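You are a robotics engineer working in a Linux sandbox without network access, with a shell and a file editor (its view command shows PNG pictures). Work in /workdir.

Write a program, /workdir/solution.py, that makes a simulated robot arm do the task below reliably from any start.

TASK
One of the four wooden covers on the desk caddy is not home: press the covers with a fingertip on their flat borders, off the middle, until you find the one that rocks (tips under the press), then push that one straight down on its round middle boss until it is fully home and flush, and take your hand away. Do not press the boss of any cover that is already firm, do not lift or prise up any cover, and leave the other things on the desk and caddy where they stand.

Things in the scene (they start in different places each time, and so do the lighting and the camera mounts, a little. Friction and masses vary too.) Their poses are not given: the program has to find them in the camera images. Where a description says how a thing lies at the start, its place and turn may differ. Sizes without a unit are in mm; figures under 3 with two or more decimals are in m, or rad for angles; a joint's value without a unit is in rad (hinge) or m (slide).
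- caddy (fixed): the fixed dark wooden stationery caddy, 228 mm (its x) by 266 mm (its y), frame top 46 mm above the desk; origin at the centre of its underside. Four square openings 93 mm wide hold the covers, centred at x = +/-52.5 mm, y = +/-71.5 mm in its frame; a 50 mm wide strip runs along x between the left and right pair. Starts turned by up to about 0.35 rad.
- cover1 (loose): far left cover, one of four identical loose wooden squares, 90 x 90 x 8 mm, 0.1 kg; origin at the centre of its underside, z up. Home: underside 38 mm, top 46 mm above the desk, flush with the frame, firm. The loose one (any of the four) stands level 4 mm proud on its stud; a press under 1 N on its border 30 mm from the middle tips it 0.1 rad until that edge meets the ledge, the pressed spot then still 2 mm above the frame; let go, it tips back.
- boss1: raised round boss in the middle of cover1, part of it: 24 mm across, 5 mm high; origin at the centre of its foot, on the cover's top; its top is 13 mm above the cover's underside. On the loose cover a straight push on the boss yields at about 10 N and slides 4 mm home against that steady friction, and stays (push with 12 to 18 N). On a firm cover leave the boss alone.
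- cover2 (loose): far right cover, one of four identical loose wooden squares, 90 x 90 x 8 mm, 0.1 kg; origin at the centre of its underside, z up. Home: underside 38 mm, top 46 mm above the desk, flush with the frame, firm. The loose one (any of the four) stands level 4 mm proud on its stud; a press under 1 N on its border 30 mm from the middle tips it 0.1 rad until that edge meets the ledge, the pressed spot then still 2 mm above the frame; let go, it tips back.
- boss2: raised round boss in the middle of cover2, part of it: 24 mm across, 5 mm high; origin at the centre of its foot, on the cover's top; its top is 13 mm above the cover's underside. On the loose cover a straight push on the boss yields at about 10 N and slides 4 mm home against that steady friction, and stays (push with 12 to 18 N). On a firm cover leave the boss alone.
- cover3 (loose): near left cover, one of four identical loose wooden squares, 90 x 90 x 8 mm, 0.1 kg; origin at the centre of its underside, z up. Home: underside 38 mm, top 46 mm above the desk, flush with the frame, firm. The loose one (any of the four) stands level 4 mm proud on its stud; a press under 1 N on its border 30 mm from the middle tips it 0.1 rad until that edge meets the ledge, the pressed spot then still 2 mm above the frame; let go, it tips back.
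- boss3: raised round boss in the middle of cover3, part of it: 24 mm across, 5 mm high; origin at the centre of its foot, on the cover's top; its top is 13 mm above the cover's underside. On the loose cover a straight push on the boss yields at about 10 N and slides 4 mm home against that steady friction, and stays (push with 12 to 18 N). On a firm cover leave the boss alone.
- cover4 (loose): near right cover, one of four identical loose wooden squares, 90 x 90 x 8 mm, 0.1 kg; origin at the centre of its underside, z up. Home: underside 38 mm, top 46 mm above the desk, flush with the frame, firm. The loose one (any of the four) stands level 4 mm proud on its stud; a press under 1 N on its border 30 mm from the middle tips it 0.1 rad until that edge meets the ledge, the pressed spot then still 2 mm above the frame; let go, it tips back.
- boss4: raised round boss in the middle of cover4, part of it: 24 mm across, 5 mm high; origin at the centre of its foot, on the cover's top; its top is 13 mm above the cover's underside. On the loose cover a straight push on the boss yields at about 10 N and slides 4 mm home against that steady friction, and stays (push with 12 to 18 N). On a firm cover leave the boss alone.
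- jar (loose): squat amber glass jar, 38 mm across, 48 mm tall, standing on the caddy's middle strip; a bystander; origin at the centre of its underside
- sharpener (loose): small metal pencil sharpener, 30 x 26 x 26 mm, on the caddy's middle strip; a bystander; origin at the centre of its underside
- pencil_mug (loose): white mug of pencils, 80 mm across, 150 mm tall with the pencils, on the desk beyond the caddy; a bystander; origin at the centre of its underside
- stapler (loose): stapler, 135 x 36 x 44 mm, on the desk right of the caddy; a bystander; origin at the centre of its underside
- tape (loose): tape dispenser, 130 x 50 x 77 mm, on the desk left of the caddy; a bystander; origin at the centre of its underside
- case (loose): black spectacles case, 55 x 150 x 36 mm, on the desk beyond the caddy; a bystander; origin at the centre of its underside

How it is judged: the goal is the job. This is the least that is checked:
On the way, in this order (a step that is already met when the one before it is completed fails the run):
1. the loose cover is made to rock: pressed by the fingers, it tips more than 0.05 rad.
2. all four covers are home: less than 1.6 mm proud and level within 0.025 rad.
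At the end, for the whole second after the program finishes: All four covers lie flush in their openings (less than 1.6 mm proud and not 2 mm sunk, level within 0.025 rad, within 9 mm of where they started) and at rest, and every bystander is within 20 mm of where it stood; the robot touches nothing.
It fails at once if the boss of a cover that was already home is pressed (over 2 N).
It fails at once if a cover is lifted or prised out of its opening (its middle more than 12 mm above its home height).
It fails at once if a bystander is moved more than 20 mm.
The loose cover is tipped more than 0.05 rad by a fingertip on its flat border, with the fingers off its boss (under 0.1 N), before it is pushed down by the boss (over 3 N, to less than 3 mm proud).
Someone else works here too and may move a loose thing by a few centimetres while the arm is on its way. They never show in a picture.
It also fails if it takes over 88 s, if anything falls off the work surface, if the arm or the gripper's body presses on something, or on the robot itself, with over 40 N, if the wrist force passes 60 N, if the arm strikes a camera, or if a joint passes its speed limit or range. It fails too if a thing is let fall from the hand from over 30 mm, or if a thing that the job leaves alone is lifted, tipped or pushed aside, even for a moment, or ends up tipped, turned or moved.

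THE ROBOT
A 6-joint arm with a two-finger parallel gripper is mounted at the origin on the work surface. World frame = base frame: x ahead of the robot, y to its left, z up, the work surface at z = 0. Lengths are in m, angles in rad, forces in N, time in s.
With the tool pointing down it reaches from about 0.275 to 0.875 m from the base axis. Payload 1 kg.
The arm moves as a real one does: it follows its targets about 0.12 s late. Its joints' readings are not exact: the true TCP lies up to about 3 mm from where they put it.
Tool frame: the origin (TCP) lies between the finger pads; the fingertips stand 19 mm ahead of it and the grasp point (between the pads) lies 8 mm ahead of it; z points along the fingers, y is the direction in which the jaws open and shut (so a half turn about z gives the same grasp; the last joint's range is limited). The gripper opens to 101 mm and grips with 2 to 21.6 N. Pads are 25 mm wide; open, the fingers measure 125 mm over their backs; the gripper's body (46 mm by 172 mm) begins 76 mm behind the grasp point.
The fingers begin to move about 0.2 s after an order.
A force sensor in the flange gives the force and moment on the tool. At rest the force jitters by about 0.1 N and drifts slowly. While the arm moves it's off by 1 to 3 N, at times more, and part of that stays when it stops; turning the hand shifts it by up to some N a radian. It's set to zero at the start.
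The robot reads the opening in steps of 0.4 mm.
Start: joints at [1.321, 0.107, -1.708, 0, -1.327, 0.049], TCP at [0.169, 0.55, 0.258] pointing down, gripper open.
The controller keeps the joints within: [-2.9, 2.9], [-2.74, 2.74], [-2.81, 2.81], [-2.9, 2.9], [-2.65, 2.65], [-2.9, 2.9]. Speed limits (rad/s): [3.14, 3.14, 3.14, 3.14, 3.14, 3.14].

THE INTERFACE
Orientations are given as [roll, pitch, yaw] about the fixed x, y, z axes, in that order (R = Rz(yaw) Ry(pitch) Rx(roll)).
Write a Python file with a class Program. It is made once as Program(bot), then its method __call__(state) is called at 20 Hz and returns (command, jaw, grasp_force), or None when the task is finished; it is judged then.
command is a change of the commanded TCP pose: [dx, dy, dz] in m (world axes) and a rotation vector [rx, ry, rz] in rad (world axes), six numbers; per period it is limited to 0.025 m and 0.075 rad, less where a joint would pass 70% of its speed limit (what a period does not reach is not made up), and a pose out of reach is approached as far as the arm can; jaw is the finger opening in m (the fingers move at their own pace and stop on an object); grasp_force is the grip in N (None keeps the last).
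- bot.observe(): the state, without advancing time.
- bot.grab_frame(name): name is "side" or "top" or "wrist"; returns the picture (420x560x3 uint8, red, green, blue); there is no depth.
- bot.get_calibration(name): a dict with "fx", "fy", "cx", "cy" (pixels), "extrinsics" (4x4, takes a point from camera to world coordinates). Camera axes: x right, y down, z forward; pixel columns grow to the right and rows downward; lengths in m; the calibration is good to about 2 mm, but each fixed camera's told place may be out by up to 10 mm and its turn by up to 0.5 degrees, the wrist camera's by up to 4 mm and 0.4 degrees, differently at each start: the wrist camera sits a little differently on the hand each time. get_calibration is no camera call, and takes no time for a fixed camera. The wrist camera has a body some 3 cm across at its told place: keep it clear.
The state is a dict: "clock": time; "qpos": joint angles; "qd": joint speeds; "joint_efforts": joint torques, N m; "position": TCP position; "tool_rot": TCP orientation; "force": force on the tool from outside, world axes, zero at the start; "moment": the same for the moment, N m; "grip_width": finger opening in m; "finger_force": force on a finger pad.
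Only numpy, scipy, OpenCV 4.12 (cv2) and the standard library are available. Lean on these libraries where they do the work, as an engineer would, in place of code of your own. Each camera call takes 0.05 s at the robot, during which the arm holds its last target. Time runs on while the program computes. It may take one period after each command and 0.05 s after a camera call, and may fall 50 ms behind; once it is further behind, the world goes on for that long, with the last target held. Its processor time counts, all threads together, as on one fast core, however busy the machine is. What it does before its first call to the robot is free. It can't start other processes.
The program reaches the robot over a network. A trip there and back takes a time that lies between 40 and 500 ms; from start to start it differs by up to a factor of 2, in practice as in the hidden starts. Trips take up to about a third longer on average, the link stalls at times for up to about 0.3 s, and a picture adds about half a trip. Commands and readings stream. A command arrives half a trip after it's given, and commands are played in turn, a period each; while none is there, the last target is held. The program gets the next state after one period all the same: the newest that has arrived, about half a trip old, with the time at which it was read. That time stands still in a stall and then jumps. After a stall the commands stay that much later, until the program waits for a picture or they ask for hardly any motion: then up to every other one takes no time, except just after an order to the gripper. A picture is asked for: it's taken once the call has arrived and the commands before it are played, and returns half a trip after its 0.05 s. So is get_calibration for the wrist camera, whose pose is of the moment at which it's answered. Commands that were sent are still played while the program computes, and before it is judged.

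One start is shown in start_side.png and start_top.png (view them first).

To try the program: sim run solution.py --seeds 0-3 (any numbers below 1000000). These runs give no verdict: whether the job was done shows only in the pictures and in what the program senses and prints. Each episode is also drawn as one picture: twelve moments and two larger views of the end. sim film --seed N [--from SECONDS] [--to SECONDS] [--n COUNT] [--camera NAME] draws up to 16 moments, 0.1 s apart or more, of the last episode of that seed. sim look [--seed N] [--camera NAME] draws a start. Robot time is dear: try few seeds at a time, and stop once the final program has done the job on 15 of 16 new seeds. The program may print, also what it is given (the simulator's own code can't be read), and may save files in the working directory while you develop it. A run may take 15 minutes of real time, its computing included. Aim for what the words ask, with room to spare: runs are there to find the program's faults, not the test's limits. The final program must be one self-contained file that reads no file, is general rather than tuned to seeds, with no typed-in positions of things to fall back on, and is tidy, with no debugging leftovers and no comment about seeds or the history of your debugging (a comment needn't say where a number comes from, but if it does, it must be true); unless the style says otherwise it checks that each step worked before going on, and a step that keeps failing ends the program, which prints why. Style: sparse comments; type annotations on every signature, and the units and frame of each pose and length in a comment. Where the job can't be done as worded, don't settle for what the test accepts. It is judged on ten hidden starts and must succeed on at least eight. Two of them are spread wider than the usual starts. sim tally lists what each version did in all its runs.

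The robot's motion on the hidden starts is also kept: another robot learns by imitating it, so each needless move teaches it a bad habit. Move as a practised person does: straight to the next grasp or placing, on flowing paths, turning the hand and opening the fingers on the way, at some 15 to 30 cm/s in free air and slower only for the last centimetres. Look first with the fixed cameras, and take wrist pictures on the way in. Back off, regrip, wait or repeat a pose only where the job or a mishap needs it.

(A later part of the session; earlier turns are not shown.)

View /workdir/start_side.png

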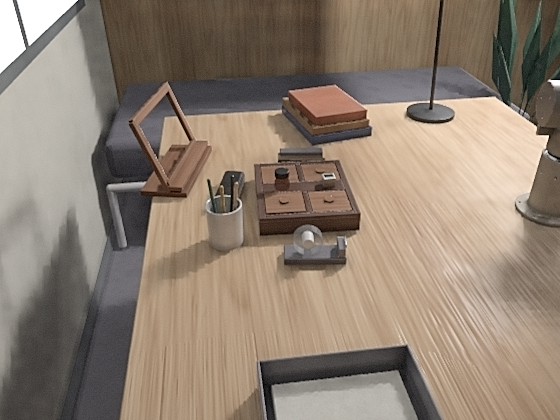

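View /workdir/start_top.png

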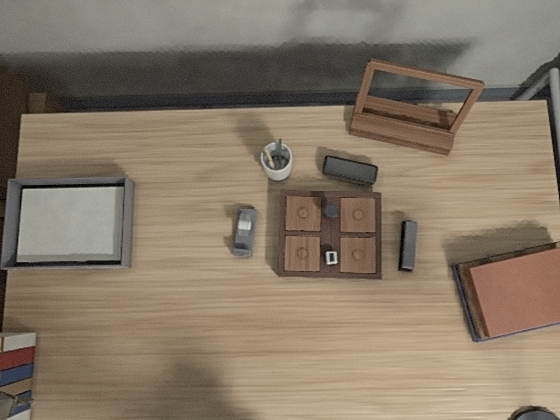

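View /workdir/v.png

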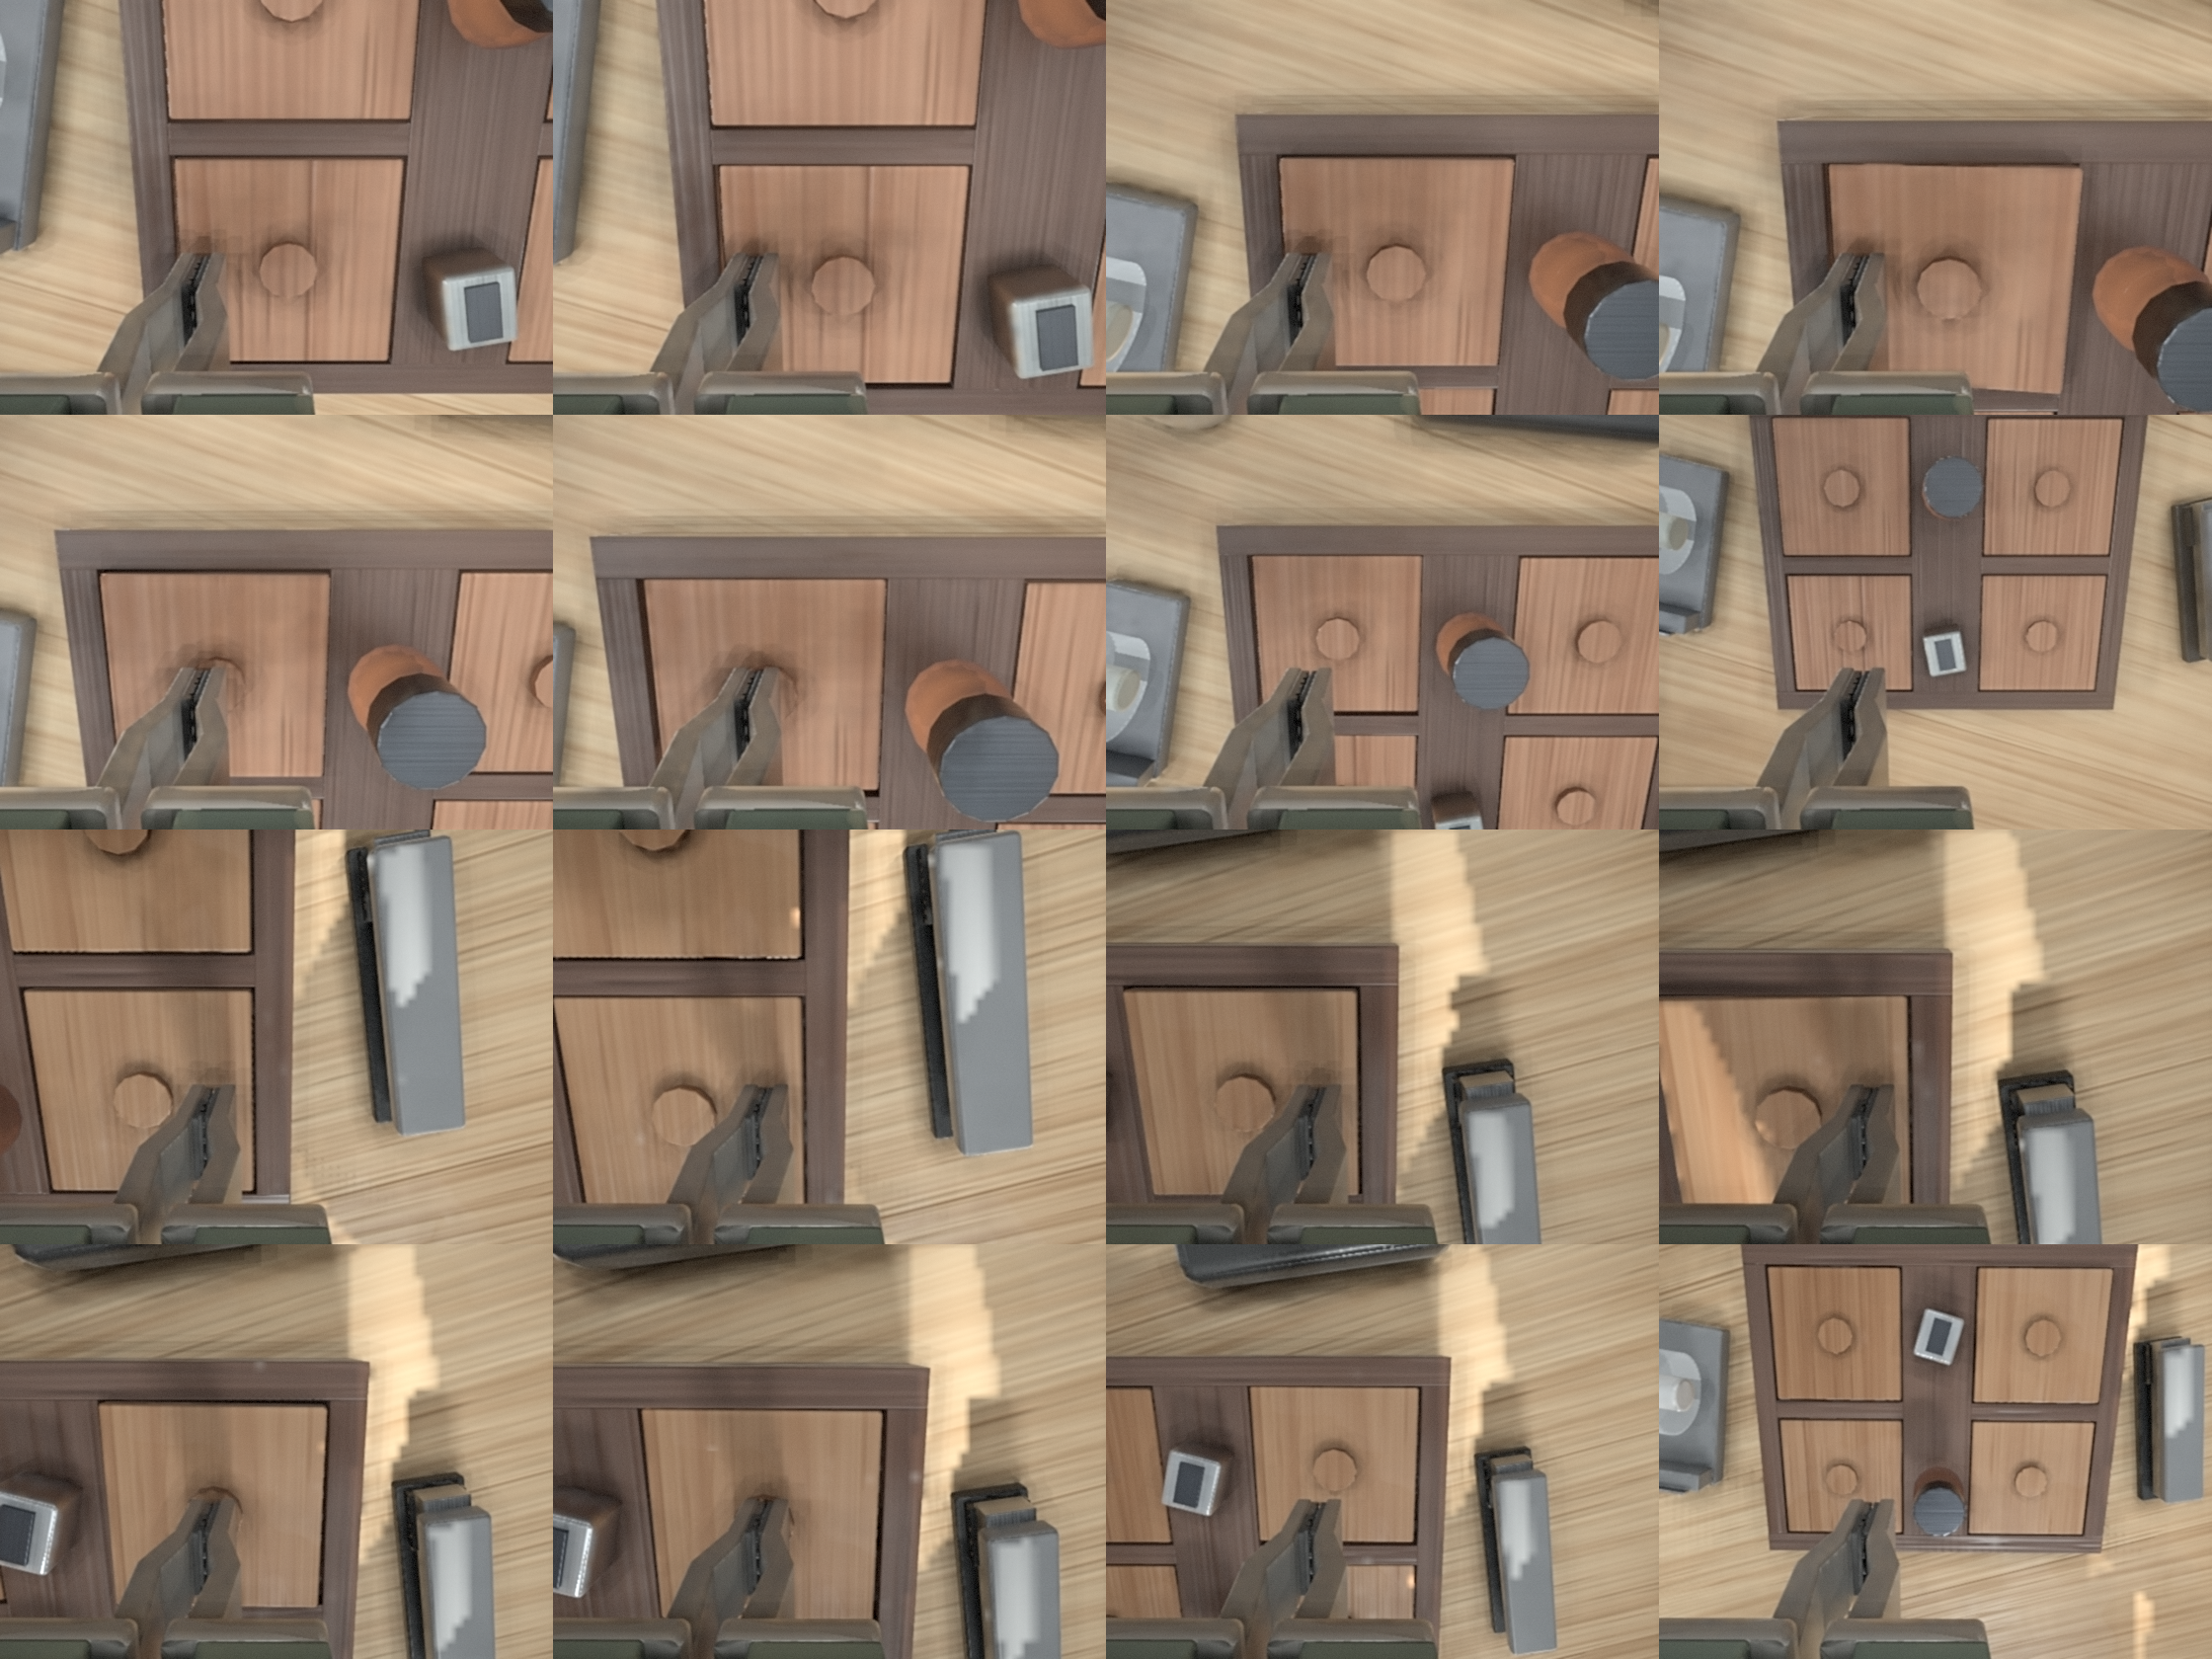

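```bash
cd /workdir; cat > solution.py <<'E'
"""Find the caddy's rocking cover with a fingertip and push it home by its boss.

Lengths are in m, angles in rad, forces in N. "World" is the robot's base frame.
A plate pose is [x, y, z, roll, pitch, yaw] of the middle of a top face, in the world.
"""
from collections import deque
from collections.abc import Generator
from dataclasses import dataclass
from typing import Any

import cv2
import numpy as np
from scipy.interpolate import BPoly
from scipy.ndimage import gaussian_filter1d
from scipy.optimize import least_squares
from scipy.spatial.transform import Rotation

Array = np.ndarray
Motion = Generator[Array, None, Any]

# Caddy frame, m.
CADDY_HALF = np.array([0.114, 0.133])
CENTRES = np.array([[0.0525, 0.0715], [0.0525, -0.0715], [-0.0525, 0.0715], [-0.0525, -0.0715]])
NAMES = ("far left", "far right", "near left", "near right")
COVER_HALF = 0.045
PROUD = 0.004
VIEW_SPOT = np.array([0.0, 0.035])
BORDER_SPOT = np.array([0.012, 0.031])  # from a cover's middle; y points away from the strip

# World z of the caddy's top and of the fingertips, m.
TOP_Z = 0.046
VIEW_Z = 0.19
HOVER_Z = 0.055
CLEAR_Z = 0.13

TIP_AHEAD = 0.019  # m, fingertips along tool z
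JAW = 0.001  # m, the two fingers together make one fingertip
GRIP = 15.0
# Wrist picture, pixels: the region that the shut fingers may hide.
FINGER_REGION = np.array([[175, 238], [255, 238], [262, 358], [350, 358], [350, 420],
                          [0, 420], [0, 358], [85, 358], [110, 305]], np.float32)

PERIOD = 0.05  # s
SPEED = 0.28  # m/s
ACCELERATION = 0.7  # m/s^2
TOUCH_SPEED = 0.012  # m/s
TOUCH_FORCE = 2.5
PUSH_FORCE = 13.0
PUSH_LIMIT = 17.0
ROCK_ANGLE = 0.05
HOME_TRAVEL = 0.0033  # m, world z


class StepFailed(Exception):
    """A step did not work and the job cannot go on."""


@dataclass
class Picture:
    """A grey picture with its intrinsics (pixels) and its camera-to-world pose (4x4, m)."""

    grey: Array
    focal: Array
    centre: Array
    pose: Array

    def project(self, points: Array) -> Array:
        """Pixels of world points (m)."""
        local = (points - self.pose[:3, 3]) @ self.pose[:3, :3]
        return local[..., :2] / local[..., 2:] * self.focal + self.centre

    def sample(self, points: Array) -> Array:
        """Brightness at a two-dimensional array of world points (m)."""
        pixels = self.project(points).astype(np.float32)
        return cv2.remap(self.grey, pixels, None, cv2.INTER_LINEAR, borderMode=cv2.BORDER_REPLICATE)

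    def rays(self, pixels: Array) -> Array:
        """World directions through pixels."""
        return np.c_[(pixels - self.centre) / self.focal, np.ones(len(pixels))] @ self.pose[:3, :3].T


@dataclass
class Outline:
    """Points on cover edges (m, plate frame) and their outward normals (plate frame)."""

    points: Array
    normals: Array


def make_picture(rgb: Array, calibration: dict[str, Any], pose: Array) -> Picture:
    """pose: camera to world, 4x4, m."""
    return Picture(cv2.cvtColor(rgb, cv2.COLOR_RGB2GRAY).astype(np.float32),
                   np.array([calibration["fx"], calibration["fy"]]),
                   np.array([calibration["cx"], calibration["cy"]]), pose)


def make_outline(centres: Array, heights: Array) -> Outline:
    """Top edges of covers with the given centres and heights (m, plate frame)."""
    points, normals = [], []
    for centre, height in zip(centres, heights):
        for nx, ny in ((1, 0), (0, 1), (-1, 0), (0, -1)):
            for along in np.linspace(-0.039, 0.039, 15):
                points.append([centre[0] + COVER_HALF * nx - along * ny,
                               centre[1] + COVER_HALF * ny + along * nx, height])
                normals.append([nx, ny, 0.0])
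    return Outline(np.array(points), np.array(normals))


def plate_rotation(plate: Array) -> Array:
    return Rotation.from_euler("xyz", plate[3:6]).as_matrix()


def to_world(plate: Array, points: Array) -> Array:
    """World points (m) of points in the plate's frame (m)."""
    return points @ plate_rotation(plate).T + plate[:3]


def square_grid(half: float, step: float) -> Array:
    """Points (m) in the plane z = 0, out to half (m) on each side; rows run along x."""
    ticks = np.arange(-round(half / step), round(half / step) + 1) * step
    x, y = np.meshgrid(ticks, ticks, indexing="ij")
    return np.stack([x, y, np.zeros_like(x)], axis=-1)


def match_caddy(picture: Picture, guess: Array, reach: float, turns: Array, step: float) -> Array | None:
    """Plate pose of the caddy within reach (m) and turns (rad) of the guessed plate pose.

    The pattern sought is four light covers in a dark frame, seen from above at step m a cell.
    """
    half = CADDY_HALF.max() + 0.012
    folded = np.abs(square_grid(half, step)[..., :2])
    from_centre = np.abs(folded - CENTRES[0]).max(axis=-1)
    light = (from_centre < COVER_HALF) & (from_centre > COVER_HALF - 0.012)
    dark = (from_centre > COVER_HALF) & (from_centre < COVER_HALF + 0.012)
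    kernel = (light / light.sum() - dark / dark.sum()).astype(np.float32)
    grid = square_grid(half + reach, step)
    margin = len(kernel) // 2
    best_contrast, best = 0.15, None
    for turn in turns:
        plate = guess + [0, 0, 0, 0, 0, turn]
        points = to_world(plate, grid)
        scores = cv2.matchTemplate(np.log(picture.sample(points) + 8), kernel, cv2.TM_CCORR)
        _, contrast, _, (column, row) = cv2.minMaxLoc(scores)
        if contrast > best_contrast:
            best_contrast, best = contrast, np.r_[points[row + margin, column + margin], plate[3:]]
    return best


def find_edges(picture: Picture, plate: Array, outline: Outline, reach: float) -> tuple[Array, Array]:
    """Pixels of the light-to-dark steps within reach (m) of the outline, and which are usable."""
    step = 0.0002  # m, plate frame
    across = np.arange(-reach, reach + step / 2, step)
    lines = outline.points[:, None] + across[:, None] * outline.normals[:, None]
    tangents = np.cross([0, 0, 1], outline.normals)[:, None]
    profiles = np.mean([picture.sample(to_world(plate, lines + along * tangents))
                        for along in np.linspace(-0.002, 0.002, 5)], axis=0)
    drops = -gaussian_filter1d(profiles, 2, axis=1, order=1, mode="nearest")
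    peaks = drops[:, 1:-1].argmax(axis=1) + 1
    before, peak, after = (drops[np.arange(len(peaks)), peaks + k] for k in (-1, 0, 1))
    fraction = np.clip(0.5 * (before - after) / np.minimum(before - 2 * peak + after, -1e-9), -1, 1)
    offsets = across[peaks] + step * fraction
    pixels = picture.project(to_world(plate, outline.points + offsets[:, None] * outline.normals))
    usable = ((pixels > 4) & (pixels < np.array(picture.grey.shape[::-1]) - 5)).all(axis=1)
    usable &= [cv2.pointPolygonTest(FINGER_REGION, (u, v), False) < 0 for u, v in pixels]
    if usable.any():
        usable &= peak > max(0.35 * np.median(peak[usable]), 1.0)
    return pixels, usable


def fit_plate(picture: Picture, outline: Outline, edges: tuple[Array, Array], start: Array,
              prior: Array, spread: Array) -> tuple[Array, float, int]:
    """Plate pose that lays the outline on the edges, with its cost and count of matched points.

    start and prior are plate poses; spread is the prior's standard deviation (m, rad).
    """
    pixels, usable = edges
    rays, points, normals = picture.rays(pixels[usable]), outline.points[usable], outline.normals[usable]
    noise = 0.0002  # m, plate frame

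    def misses(values: Array) -> Array:
        rotation = plate_rotation(values)
        eye, local = (picture.pose[:3, 3] - values[:3]) @ rotation, rays @ rotation
        hits = eye + local * ((points[:, 2] - eye[2]) / local[:, 2])[:, None]
        return (((hits - points) * normals).sum(axis=1) - values[6]) / noise

    def residuals(values: Array) -> Array:
        # values[6] is the shift (m) that blur gives to all edges alike.
        miss = misses(values)
        return np.r_[np.sign(miss) * np.sqrt(np.log1p(miss ** 2)), (values[:6] - prior) / spread, values[6] / noise]

    fit = least_squares(residuals, np.r_[start, 0.0], x_scale=[1, 1, 1, 20, 20, 20, 1], ftol=1e-4, max_nfev=40)
    return fit.x[:6], fit.cost, int((np.abs(misses(fit.x)) < 3).sum())


def survey_covers(picture: Picture, rough: Array) -> tuple[Array, list[int]] | None:
    """The caddy's plate pose, and its covers in the order of how proud they look."""
    prior = match_caddy(picture, rough, 0.04, np.linspace(-0.06, 0.06, 9), 0.0015)
    if prior is None:
        return None
    spread = np.array([0.01, 0.01, 0.004, 0.004, 0.004, 0.05])
    flush = make_outline(CENTRES, np.zeros(4))
    plate = prior
    for reach in (0.005, 0.003):
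        edges = find_edges(picture, plate, flush, reach)
        plate, _, _ = fit_plate(picture, flush, edges, plate, prior, spread)
    fits = [fit_plate(picture, make_outline(CENTRES, heights), edges, plate, prior, spread)
            for heights in PROUD * np.eye(4)]
    order = sorted(range(4), key=lambda cover: fits[cover][1])
    plate, _, matched = fits[order[0]]
    return (plate, order) if matched > len(flush.points) / 3 else None


def measure_tilt(picture: Picture, caddy: Array, cover: int) -> float:
    """How far (rad) the cover dips towards its outer edge; caddy is a plate pose."""
    outward = np.sign(CENTRES[cover, 1])
    outline = make_outline(np.zeros((1, 2)), np.zeros(1))
    spread = np.array([0.003, 0.003, 0.003, 0.2, 0.01, 0.03])
    fits = []
    for height, dip in ((0.0, 0.0), (PROUD, 0.0), (PROUD, 0.1)):
        prior = np.r_[to_world(caddy, np.r_[CENTRES[cover], height]), caddy[3] - outward * dip, caddy[4:]]
        plate = prior
        for reach in (0.005, 0.003):
            edges = find_edges(picture, plate, outline, reach)
            plate, cost, matched = fit_plate(picture, outline, edges, plate, prior, spread)
        fits.append((cost - 1.5 * edges[1].sum(), matched, outward * (caddy[3] - plate[3])))
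    _, matched, tilt = min(fits)
    return float(tilt) if matched >= len(outline.points) / 4 else 0.0


def sample_path(controls: Array, end_speed: float) -> Array:
    """One world point (m) a period along a Bezier curve, from rest to end_speed (m/s)."""
    curve = BPoly(controls[:, None], [0, 1])(np.linspace(0, 1, 400))
    distance = np.r_[0, np.cumsum(np.linalg.norm(np.diff(curve, axis=0), axis=1))]
    left = distance[-1] - distance
    speed = np.minimum.reduce([np.full_like(distance, SPEED), np.sqrt(2 * ACCELERATION * distance),
                               np.sqrt(end_speed ** 2 + 2 * ACCELERATION * left)])
    times = np.r_[0, np.cumsum(2 * np.diff(distance) / (speed[1:] + speed[:-1]))]
    ticks = np.linspace(0, times[-1], int(np.ceil(times[-1] / PERIOD)) + 1)
    steps = np.convolve(np.diff(np.interp(ticks, times, distance)), np.ones(3) / 3)
    return np.stack([np.interp(np.cumsum(steps), distance, axis) for axis in curve.T], axis=1)


def pointing_down(yaw: float) -> Rotation:
    return Rotation.from_euler("xyz", [np.pi, 0, yaw])


def tool_pose(state: dict[str, Any]) -> Array:
    """Tool to world, 4x4, m."""
    pose = np.eye(4)
    pose[:3, :3] = Rotation.from_euler("xyz", state["tool_rot"]).as_matrix()
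    pose[:3, 3] = state["position"]
    return pose


def fingertip(state: dict[str, Any]) -> Array:
    """World position (m) of the fingertips of the downward hand."""
    return state["position"] - np.array([0, 0, TIP_AHEAD])


def caddy_point(caddy: Array, spot: Array, z: float) -> Array:
    """World point (m) at world height z (m) over a spot (m, caddy frame)."""
    return np.r_[to_world(caddy, np.r_[spot, 0.0])[:2], z]


class Program:
    def __init__(self, bot: Any) -> None:
        self.bot = bot
        self.wrist_calibration = bot.get_calibration("wrist")
        self.state = bot.observe()
        # Wrist camera to tool, 4x4, m.
        self.mount = np.linalg.inv(tool_pose(self.state)) @ self.wrist_calibration["extrinsics"]
        self.fresh = True
        self.forces: deque[Array] = deque(maxlen=8)
        self.anchor()
        self.motion = self.run()

    def __call__(self, state: dict[str, Any]) -> tuple[Array, float, float] | None:
        self.fresh = state["clock"] > self.state["clock"]
        self.state = state
        self.forces.append(state["force"])
        command = next(self.motion, None)
        return None if command is None else (command, JAW, GRIP)

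    def anchor(self) -> None:
        """Take the resting arm's reading as the commanded fingertip pose (m, world)."""
        state = self.bot.observe()
        self.target = fingertip(state)
        self.attitude = Rotation.from_euler("xyz", state["tool_rot"])

    def wrist_picture(self) -> Picture:
        rgb = self.bot.grab_frame("wrist")
        return make_picture(rgb, self.wrist_calibration, tool_pose(self.bot.observe()) @ self.mount)

    def shift(self, step: Array, turn: Array | tuple[float, float, float] = (0.0, 0.0, 0.0)) -> Array:
        """Command for a step (m, world) and a turn (rotation vector, world)."""
        self.target = self.target + step
        self.attitude = Rotation.from_rotvec(turn) * self.attitude
        return np.r_[step, turn]

    def hold(self, periods: int) -> Motion:
        for _ in range(periods):
            yield np.zeros(6)

    def glide(self, controls: list[Array], yaw: float, end_speed: float = 0.0) -> Motion:
        """Move the fingertips along a Bezier curve (control points in m, world), turning on the way."""
        path = sample_path(np.array([self.target, *controls]), end_speed)
        turn = (pointing_down(yaw) * self.attitude.inv()).as_rotvec()
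        shares = np.sin(np.linspace(0, np.pi, len(path) + 2)[1:-1])
        for point, share in zip(path, shares / shares.sum()):
            yield self.shift(point - self.target, turn * share)

    def hop(self, goal: Array, arch_z: float, yaw: float) -> Motion:
        """Rise, arch over below world height arch_z (m) and come down at goal (m, world)."""
        above_start, above_goal = np.r_[self.target[:2], arch_z], np.r_[goal[:2], arch_z]
        yield from self.glide([above_start, above_start, above_goal, above_goal, goal], yaw, TOUCH_SPEED)

    def sink(self, lead: float, creep: float, side_force: Array) -> Array:
        """Command for one period of pressing down, giving way to side_force (world x, y).

        The arm is springy, so the force follows how far the target leads the fingertips;
        past lead (m, world z) the target only creeps (m/s), and it waits while no readings come.
        """
        room = lead - (fingertip(self.state)[2] - self.target[2])
        down = np.clip(room, creep * PERIOD * self.fresh, TOUCH_SPEED * PERIOD)
        return self.shift(np.r_[0.0004 * PERIOD * side_force * self.fresh, -down])

    def recent_force(self, count: int) -> Array:
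        return np.median(list(self.forces)[-count:], axis=0)

    def find_caddy(self) -> Array:
        """Rough plate pose of the caddy, from the top camera."""
        calibration = self.bot.get_calibration("top")
        workspace = np.array([0.575, 0.0, TOP_Z, 0.0, 0.0, 0.0])  # plate pose at mid reach
        for _ in range(3):
            picture = make_picture(self.bot.grab_frame("top"), calibration, calibration["extrinsics"])
            caddy = match_caddy(picture, workspace, 0.3, np.linspace(-0.7, 0.7, 41), 0.003)
            if caddy is not None:
                return caddy
        raise StepFailed("the top camera does not show the caddy")

    def survey(self, rough: Array) -> Motion:
        """Come in over the caddy; returns its plate pose and the order in which to try the covers."""
        yield from self.glide([caddy_point(rough, VIEW_SPOT, VIEW_Z)], rough[5])
        for _ in range(3):
            yield from self.hold(3)
            found = survey_covers(self.wrist_picture(), rough)
            self.anchor()
            if found is not None:
                return found
        raise StepFailed("the wrist camera does not show the four covers")

    def press_border(self) -> Motion:
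        """Press down until something firm stops the fingertips."""
        bias = self.recent_force(8)
        while self.recent_force(3)[2] - bias[2] < TOUCH_FORCE:
            if self.target[2] < TOP_Z - 0.012:
                raise StepFailed("no cover was felt under the fingertips")
            yield self.sink(0.0028, 0.002, np.zeros(2))

    def find_rocking_cover(self, caddy: Array, order: list[int]) -> Motion:
        """Press borders in turn; returns the cover that tips, with the fingertips still on it."""
        previous = None
        for cover in order + order:
            outward = np.sign(CENTRES[cover, 1])
            hover = caddy_point(caddy, CENTRES[cover] + BORDER_SPOT * [1, outward], HOVER_Z)
            if previous is None:
                yield from self.glide([np.r_[hover[:2], CLEAR_Z], hover], caddy[5], TOUCH_SPEED)
            else:
                same_side = outward == np.sign(CENTRES[previous, 1])
                yield from self.hop(hover, HOVER_Z + 0.025 if same_side else CLEAR_Z + 0.01, caddy[5])
            yield from self.press_border()
            tilt = measure_tilt(self.wrist_picture(), caddy, cover)
            print(f"{NAMES[cover]} cover tips {tilt:.3f} rad under the fingertips")
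            if tilt > ROCK_ANGLE:
                return cover
            previous = cover
        raise StepFailed("no cover rocks, so no boss was pushed")

    def push_home(self, caddy: Array, cover: int) -> Motion:
        """Go from the tipped border to the boss and push until the cover has slid to its stop."""
        boss_z = fingertip(self.bot.observe())[2] + 0.007  # m, world; the level cover's boss top
        yield from self.hop(caddy_point(caddy, CENTRES[cover], boss_z + 0.003), boss_z + 0.009, caddy[5])
        bias = self.recent_force(8)
        touch_z, travel, force = None, 0.0, np.zeros(3)
        while force[2] < PUSH_LIMIT and not (force[2] > PUSH_FORCE and travel > HOME_TRAVEL):
            if self.target[2] < boss_z - 0.022:
                raise StepFailed("the boss gave no firm resistance")
            yield self.sink(0.005, 0.004, force[:2] * (touch_z is not None))
            force = self.recent_force(2) - bias
            tip_z = fingertip(self.state)[2]
            if touch_z is None and force[2] > TOUCH_FORCE and tip_z < boss_z + 0.002:
                touch_z = tip_z
            travel = 0.0 if touch_z is None else touch_z - tip_z
        for _ in range(20):
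            if travel > HOME_TRAVEL or touch_z is None:
                break
            yield from self.hold(1)
            travel = touch_z - fingertip(self.state)[2]
        if travel <= HOME_TRAVEL:
            raise StepFailed(f"the cover slid only {travel * 1000:.1f} mm under {force[2]:.0f} N")
        print(f"{NAMES[cover]} cover is home: it slid {travel * 1000:.1f} mm and stopped")

    def withdraw(self) -> Motion:
        if self.target[2] < CLEAR_Z:
            yield from self.glide([np.r_[self.target[:2], CLEAR_Z]], self.attitude.as_euler("xyz")[2])

    def run(self) -> Motion:
        try:
            caddy, order = yield from self.survey(self.find_caddy())
            cover = yield from self.find_rocking_cover(caddy, order)
            yield from self.push_home(caddy, cover)
        except StepFailed as failure:
            print(f"stopping: {failure}")
        yield from self.withdraw()
E
cat > t.py <<'E'
import pickle,glob,time,numpy as np
import solution as S
np.set_printoptions(precision=4,suppress=True,linewidth=200)
P=lambda p:S.make_picture(p[1],p[2],p[2]['extrinsics'])
for f in sorted(glob.glob('d/p1*.pkl')):
    q0,log,pics=pickle.load(open(f,'rb'))
    t=time.process_time();r=S.match_caddy(P(pics[0]),np.array([.575,0,.046,0,0,0]),.3,np.linspace(-.7,.7,41),.003);t1=time.process_time()
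    print(r,S.survey_covers(P(pics[2]),r),t1-t,time.process_time()-t1)
for f in sorted(glob.glob('d/p2*.pkl')):
    q0,q,k,log,pics=pickle.load(open(f,'rb'))
    for p in pics[1:]: print((np.linalg.inv(S.tool_pose(p[3]))@p[2]['extrinsics'])[:3,3])
    t=time.process_time()
    print([round(S.measure_tilt(P(pics[i]),q,c),3) for i,c in((2,k^2),(3,k^2),(4,k),(5,k),(6,k),(7,k),(8,k))],(time.process_time()-t)/7)
E
python3 t.py
```

```text
[ 0.5852 -0.0772  0.046   0.      0.     -0.35  ] (array([ 0.5777, -0.0792,  0.0462,  0.0073, -0.0019, -0.3361]), [2, 0, 1, 3]) 0.816935558 0.329669215
[0.5855 0.0161 0.046  0.     0.     0.315 ] (array([ 0.5915,  0.0045,  0.0456, -0.0013,  0.0002,  0.3162]), [0, 2, 3, 1]) 0.6362016550000003 0.3249144839999998
[ 0.5951 -0.0495  0.046   0.      0.     -0.28  ] (array([ 0.5828, -0.0528,  0.0445, -0.0042,  0.001 , -0.2876]), [1, 2, 0, 3]) 0.7517172919999995 0.36734729600000016
[ 0.067   0.0223 -0.1291]
[ 0.067   0.0224 -0.1291]
[ 0.067   0.0223 -0.1291]
[ 0.067   0.0224 -0.1291]
[ 0.067   0.0224 -0.1291]
[ 0.067   0.0224 -0.1291]
[ 0.067   0.0224 -0.1291]
[ 0.067   0.0224 -0.1291]
[0.006, -0.008, 0.018, 0.101, 0.01, -0.023, -0.011] 0.1337095267142858
[ 0.067   0.0223 -0.1291]
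[ 0.067   0.0223 -0.1291]
[ 0.067   0.0223 -0.1291]
[ 0.067   0.0223 -0.1291]
[ 0.067   0.0223 -0.1291]
[ 0.067   0.0223 -0.1291]
[ 0.067   0.0223 -0.1291]
[ 0.067   0.0223 -0.1291]
[0.015, -0.005, 0.147, 0.074, -0.108, 0.032, 0.013] 0.14021980228571426
```

```bash
cd /workdir; cat > t2.py <<'E'
import pickle,glob,time,numpy as np,cv2
import solution as S
P=lambda p:S.make_picture(p[1],p[2],p[2]['extrinsics'])
q0,q,k,log,pics=pickle.load(open('d/p2_594_-48.pkl','rb'))
ims=[]
for i in (4,5,6):
    pl=np.r_[S.to_world(q,np.r_[S.CENTRES[k],.004]),q[3]+.1*(i==5),q[4:]]
    px,u=S.find_edges(P(pics[i]),pl,S.make_outline(np.zeros((1,2)),[0]),.005)
    im=cv2.resize(pics[i][1][140:,:360],None,fx=3,fy=3,interpolation=cv2.INTER_CUBIC)
    for p,o in zip(px,u): cv2.circle(im,(int(p[0]*3+1),int((p[1]-140)*3+1)),2,(0,255,0) if o else (255,0,0),-1)
    ims.append(im)
q0,log,pics=pickle.load(open('d/p1_585_-75.pkl','rb'))
ims.append(cv2.resize(pics[2][1][155:323,100:316],None,fx=5,fy=5,interpolation=cv2.INTER_CUBIC))
cv2.imwrite('v.png',np.vstack([np.hstack(ims[:2]),np.hstack(ims[2:])])[...,::-1])
E
python3 t2.py
```

View /workdir/v.png

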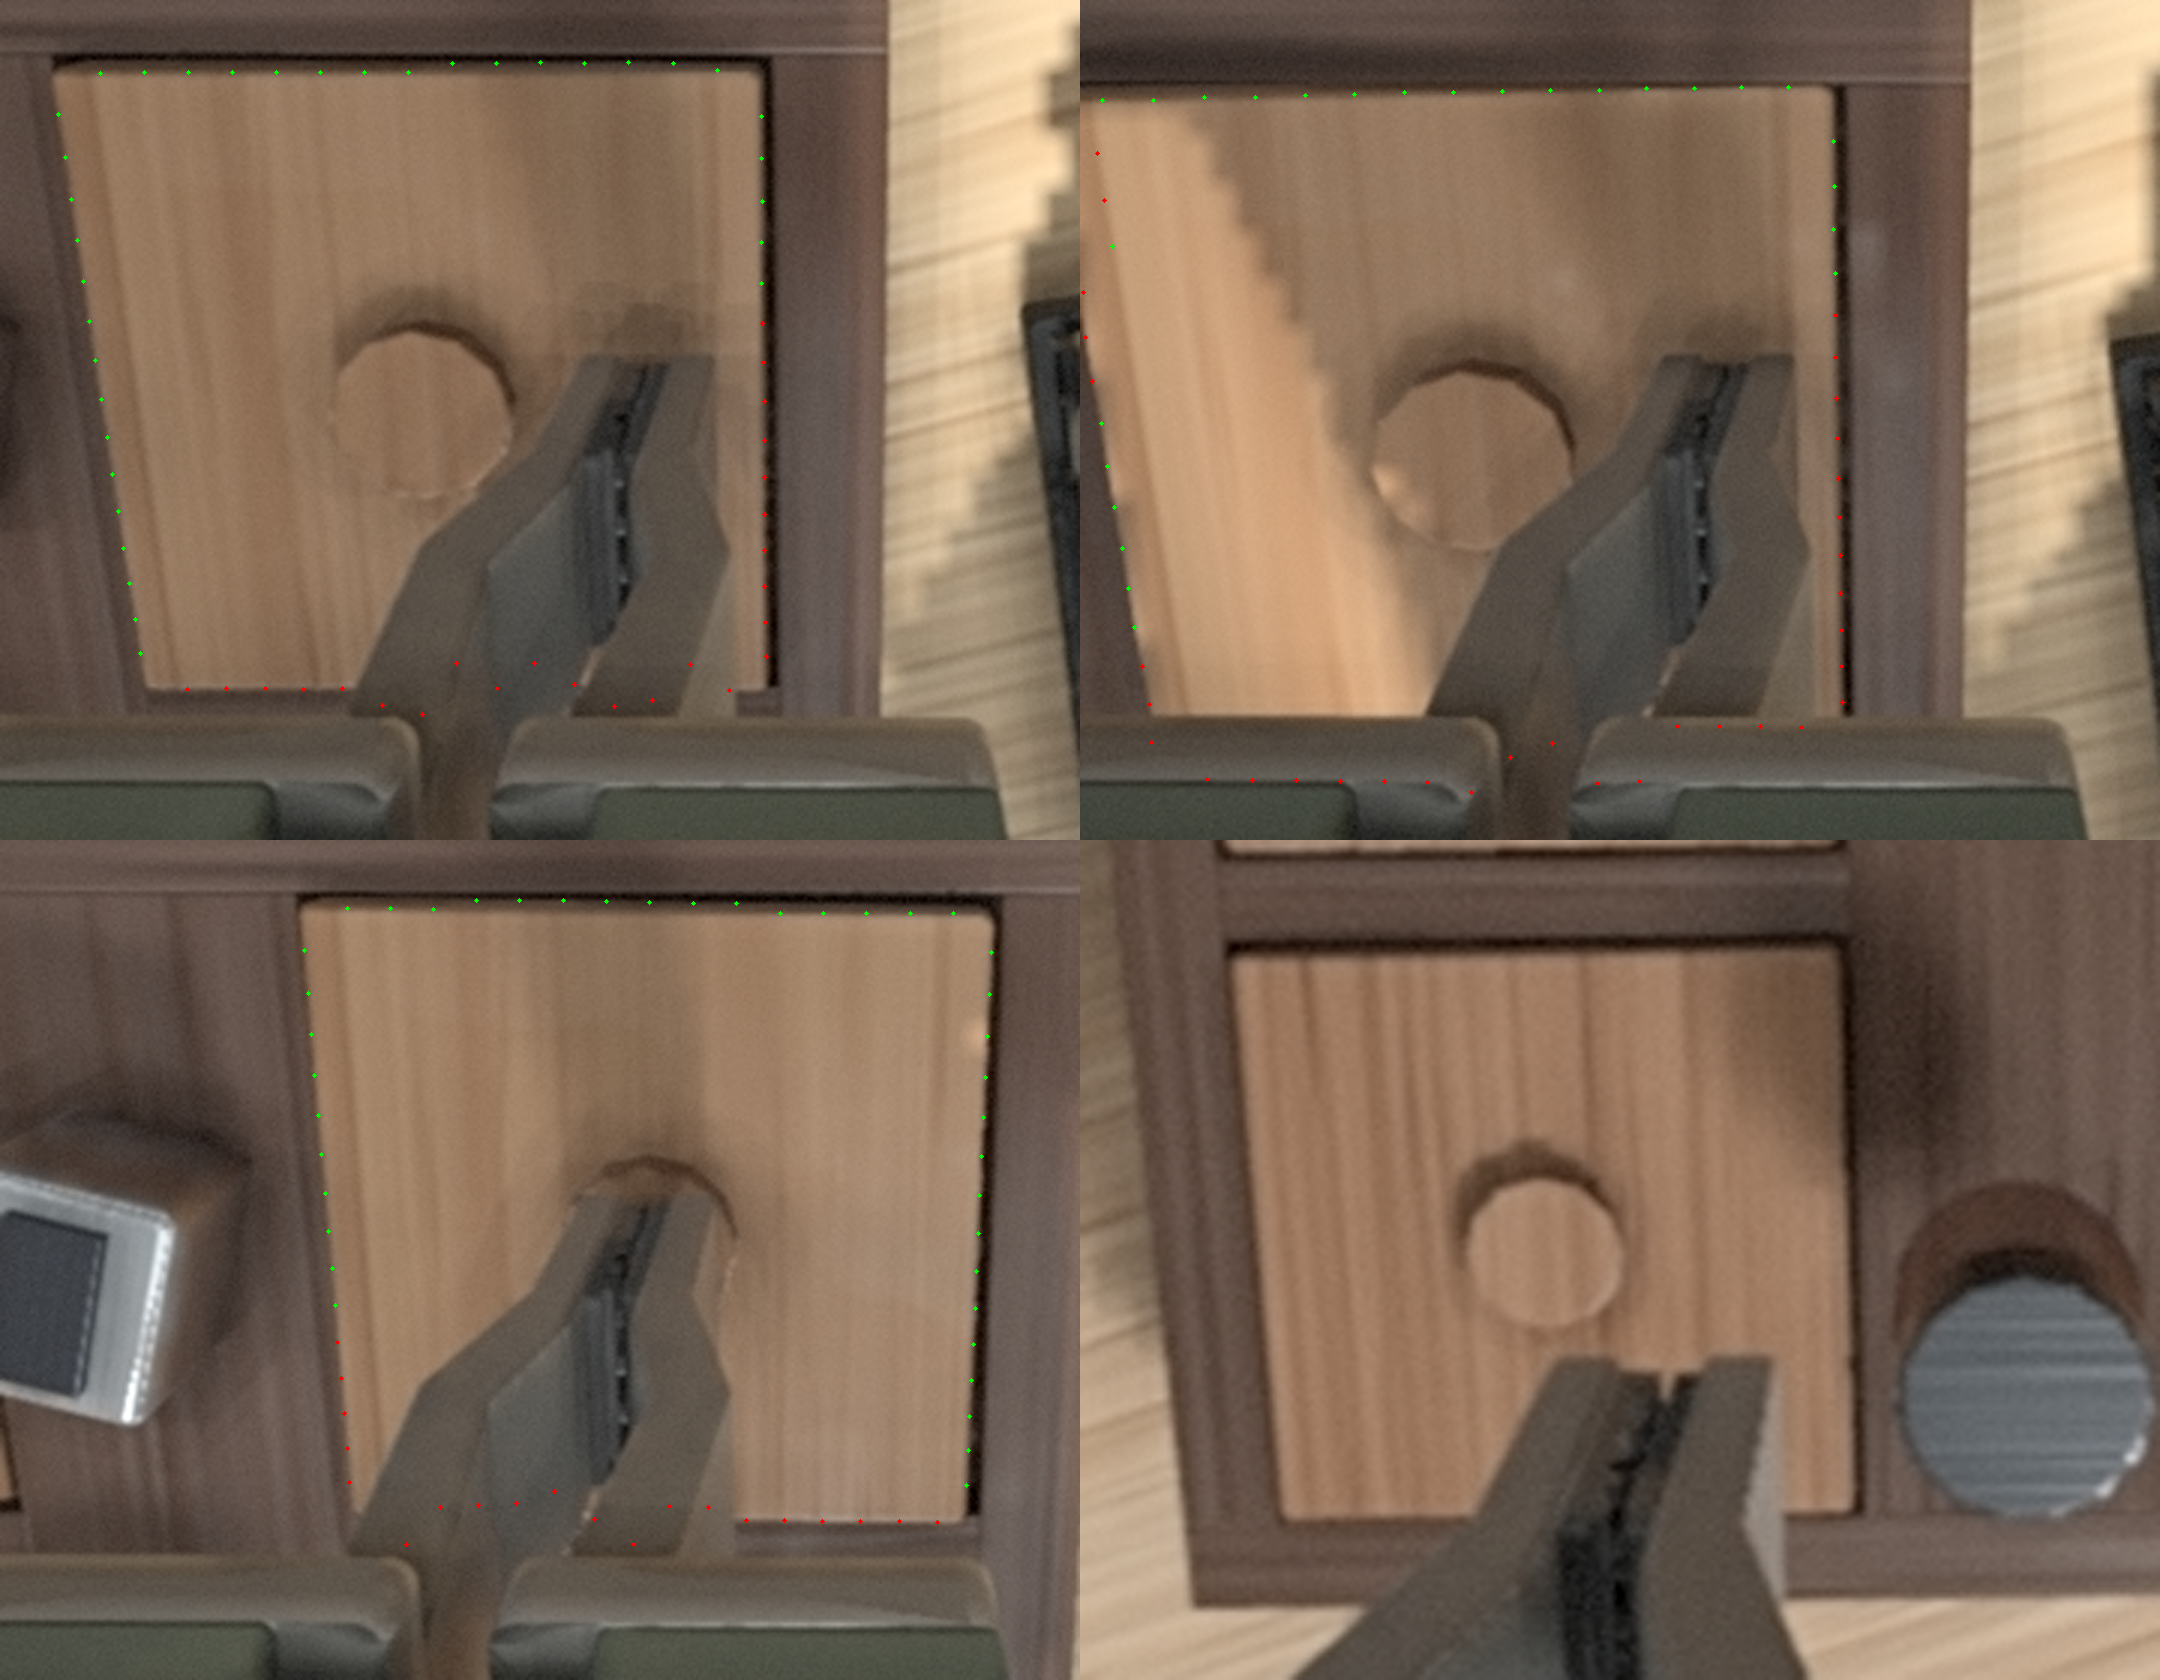

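```bash
cd /workdir; python3 - <<'E'
s=open('solution.py').read()
s=s.replace("""    peaks = drops[:, 1:-1].argmax(axis=1) + 1
""","""    # The innermost strong step is the top's edge; the foot of a side face gives a second one.
    inner = drops[:, 1:-1]
    strong = (inner >= 0.5 * inner.max(axis=1, keepdims=True)) & (inner >= drops[:, 2:]) & (inner >= drops[:, :-2])
    peaks = strong.argmax(axis=1) + 1
""")
s=s.replace("usable = ((pixels > 4)","usable = strong.any(axis=1) & ((pixels > 4)")
s=s.replace("BORDER_SPOT = np.array([0.012, 0.031])  # from a cover's middle; y points away from the strip",
"# From a cover's middle, y away from the strip; pressed here, its near edge stays in the wrist picture.\nBORDER_SPOT = np.array([-0.02, 0.031])")
s=s.replace("358","362")
s=s.replace("np.linspace(-0.7, 0.7, 41), 0.003","np.linspace(-0.7, 0.7, 29), 0.004").replace("np.linspace(-0.06, 0.06, 9), 0.0015","np.linspace(-0.075, 0.075, 7), 0.002")
s=s.replace("""        self.bot = bot
""","""        cv2.setNumThreads(1)
        self.bot = bot
""")
open('solution.py','w').write(s)
E
sed -i 's/41),.003/29),.004/; s/^import solution as S/import solution as S,cv2; cv2.setNumThreads(1)/; /for p in pics\[1:\]/d' t.py; python3 t.py
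cat > devtail.py <<'E'

import pickle as _pk
_P=Program
class _Bot:
    def __init__(s,b): s.b=b; s.pics=[]
    def observe(s): return s.b.observe()
    def get_calibration(s,n): return s.b.get_calibration(n)
    def grab_frame(s,n):
        im=s.b.grab_frame(n); s.pics.append((n,im,s.b.observe())); return im
class Program(_P):
    def __init__(s,bot):
        s.log=[]; super().__init__(_Bot(bot))
    def __call__(s,st):
        r=super().__call__(st); s.log.append((st,s.target.copy()))
        if r is None:
            s.bot.grab_frame('wrist'); s.bot.grab_frame('top'); c=s.bot.get_calibration('top')
            _pk.dump(dict(log=s.log,pics=s.bot.pics,mount=s.mount,wc=s.wrist_calibration,tc=c),open('/workdir/d/r_%d.pkl'%int(abs(c['extrinsics'][0,3])*1e6),'wb'))
            print('id',int(abs(c['extrinsics'][0,3])*1e6))
        return r
E
cat solution.py devtail.py > dev.py; sim run dev.py --seeds 2-5
```

```text
[ 0.5855 -0.0762  0.046   0.      0.     -0.35  ] (array([ 0.5777, -0.0792,  0.0462,  0.0073, -0.0019, -0.3361]), [2, 0, 1, 3]) 0.2110839830000002 0.21032925299999983
[0.5867 0.0162 0.046  0.     0.     0.3   ] (array([ 0.5915,  0.0045,  0.0456, -0.0013,  0.0002,  0.3162]), [0, 2, 3, 1]) 0.2151560739999998 0.1746511070000003
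[ 0.5937 -0.0477  0.046   0.      0.     -0.3   ] (array([ 0.5828, -0.0528,  0.0445, -0.0042,  0.001 , -0.2876]), [1, 2, 0, 3]) 0.25352218199999976 0.19700430800000035
[0.006, -0.008, 0.018, 0.101, 0.01, -0.023, -0.011] 0.11006540314285715
[0.015, -0.005, 0.047, 0.074, 0.041, 0.032, 0.013] 0.09424151200000004
seed 2: ran (14.68 s, 0.16 s of it while the program computed)
  peaks (forces smoothed over 0.04 s; joint_speed as a share of its limit): {'wrist_N': 17.71, 'joint_speed': 0.19}
  printed:
    far right cover tips 0.078 rad under the fingertips
    far right cover is home: it slid 3.7 mm and stopped
    id 409193
seed 3: ran (14.34 s, 0.15 s of it while the program computed)
  peaks (forces smoothed over 0.04 s; joint_speed as a share of its limit): {'wrist_N': 17.02, 'joint_speed': 0.18}
  printed:
    near left cover tips 0.095 rad under the fingertips
    near left cover is home: it slid 3.7 mm and stopped
    id 421758
seed 4: ran (13.06 s, 0.16 s of it while the program computed)
  peaks (forces smoothed over 0.04 s; joint_speed as a share of its limit): {'wrist_N': 15.57, 'joint_speed': 0.19}
  printed:
    far right cover tips 0.081 rad under the fingertips
    far right cover is home: it slid 3.8 mm and stopped
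    id 396134
seed 5: ran (14.07 s, 0.17 s of it while the program computed)
  peaks (forces smoothed over 0.04 s; joint_speed as a share of its limit): {'wrist_N': 19.47, 'joint_speed': 0.17}
  printed:
    near right cover tips 0.134 rad under the fingertips
    near right cover is home: it slid 4.0 mm and stopped
    id 406288
seed 2 drawn, picture: /workdir/pics/film_11_2.png
seed 3 drawn, picture: /workdir/pics/film_11_3.png
seed 4 drawn, picture: /workdir/pics/film_11_4.png
seed 5 drawn, picture: /workdir/pics/film_11_5.png
4 run
```

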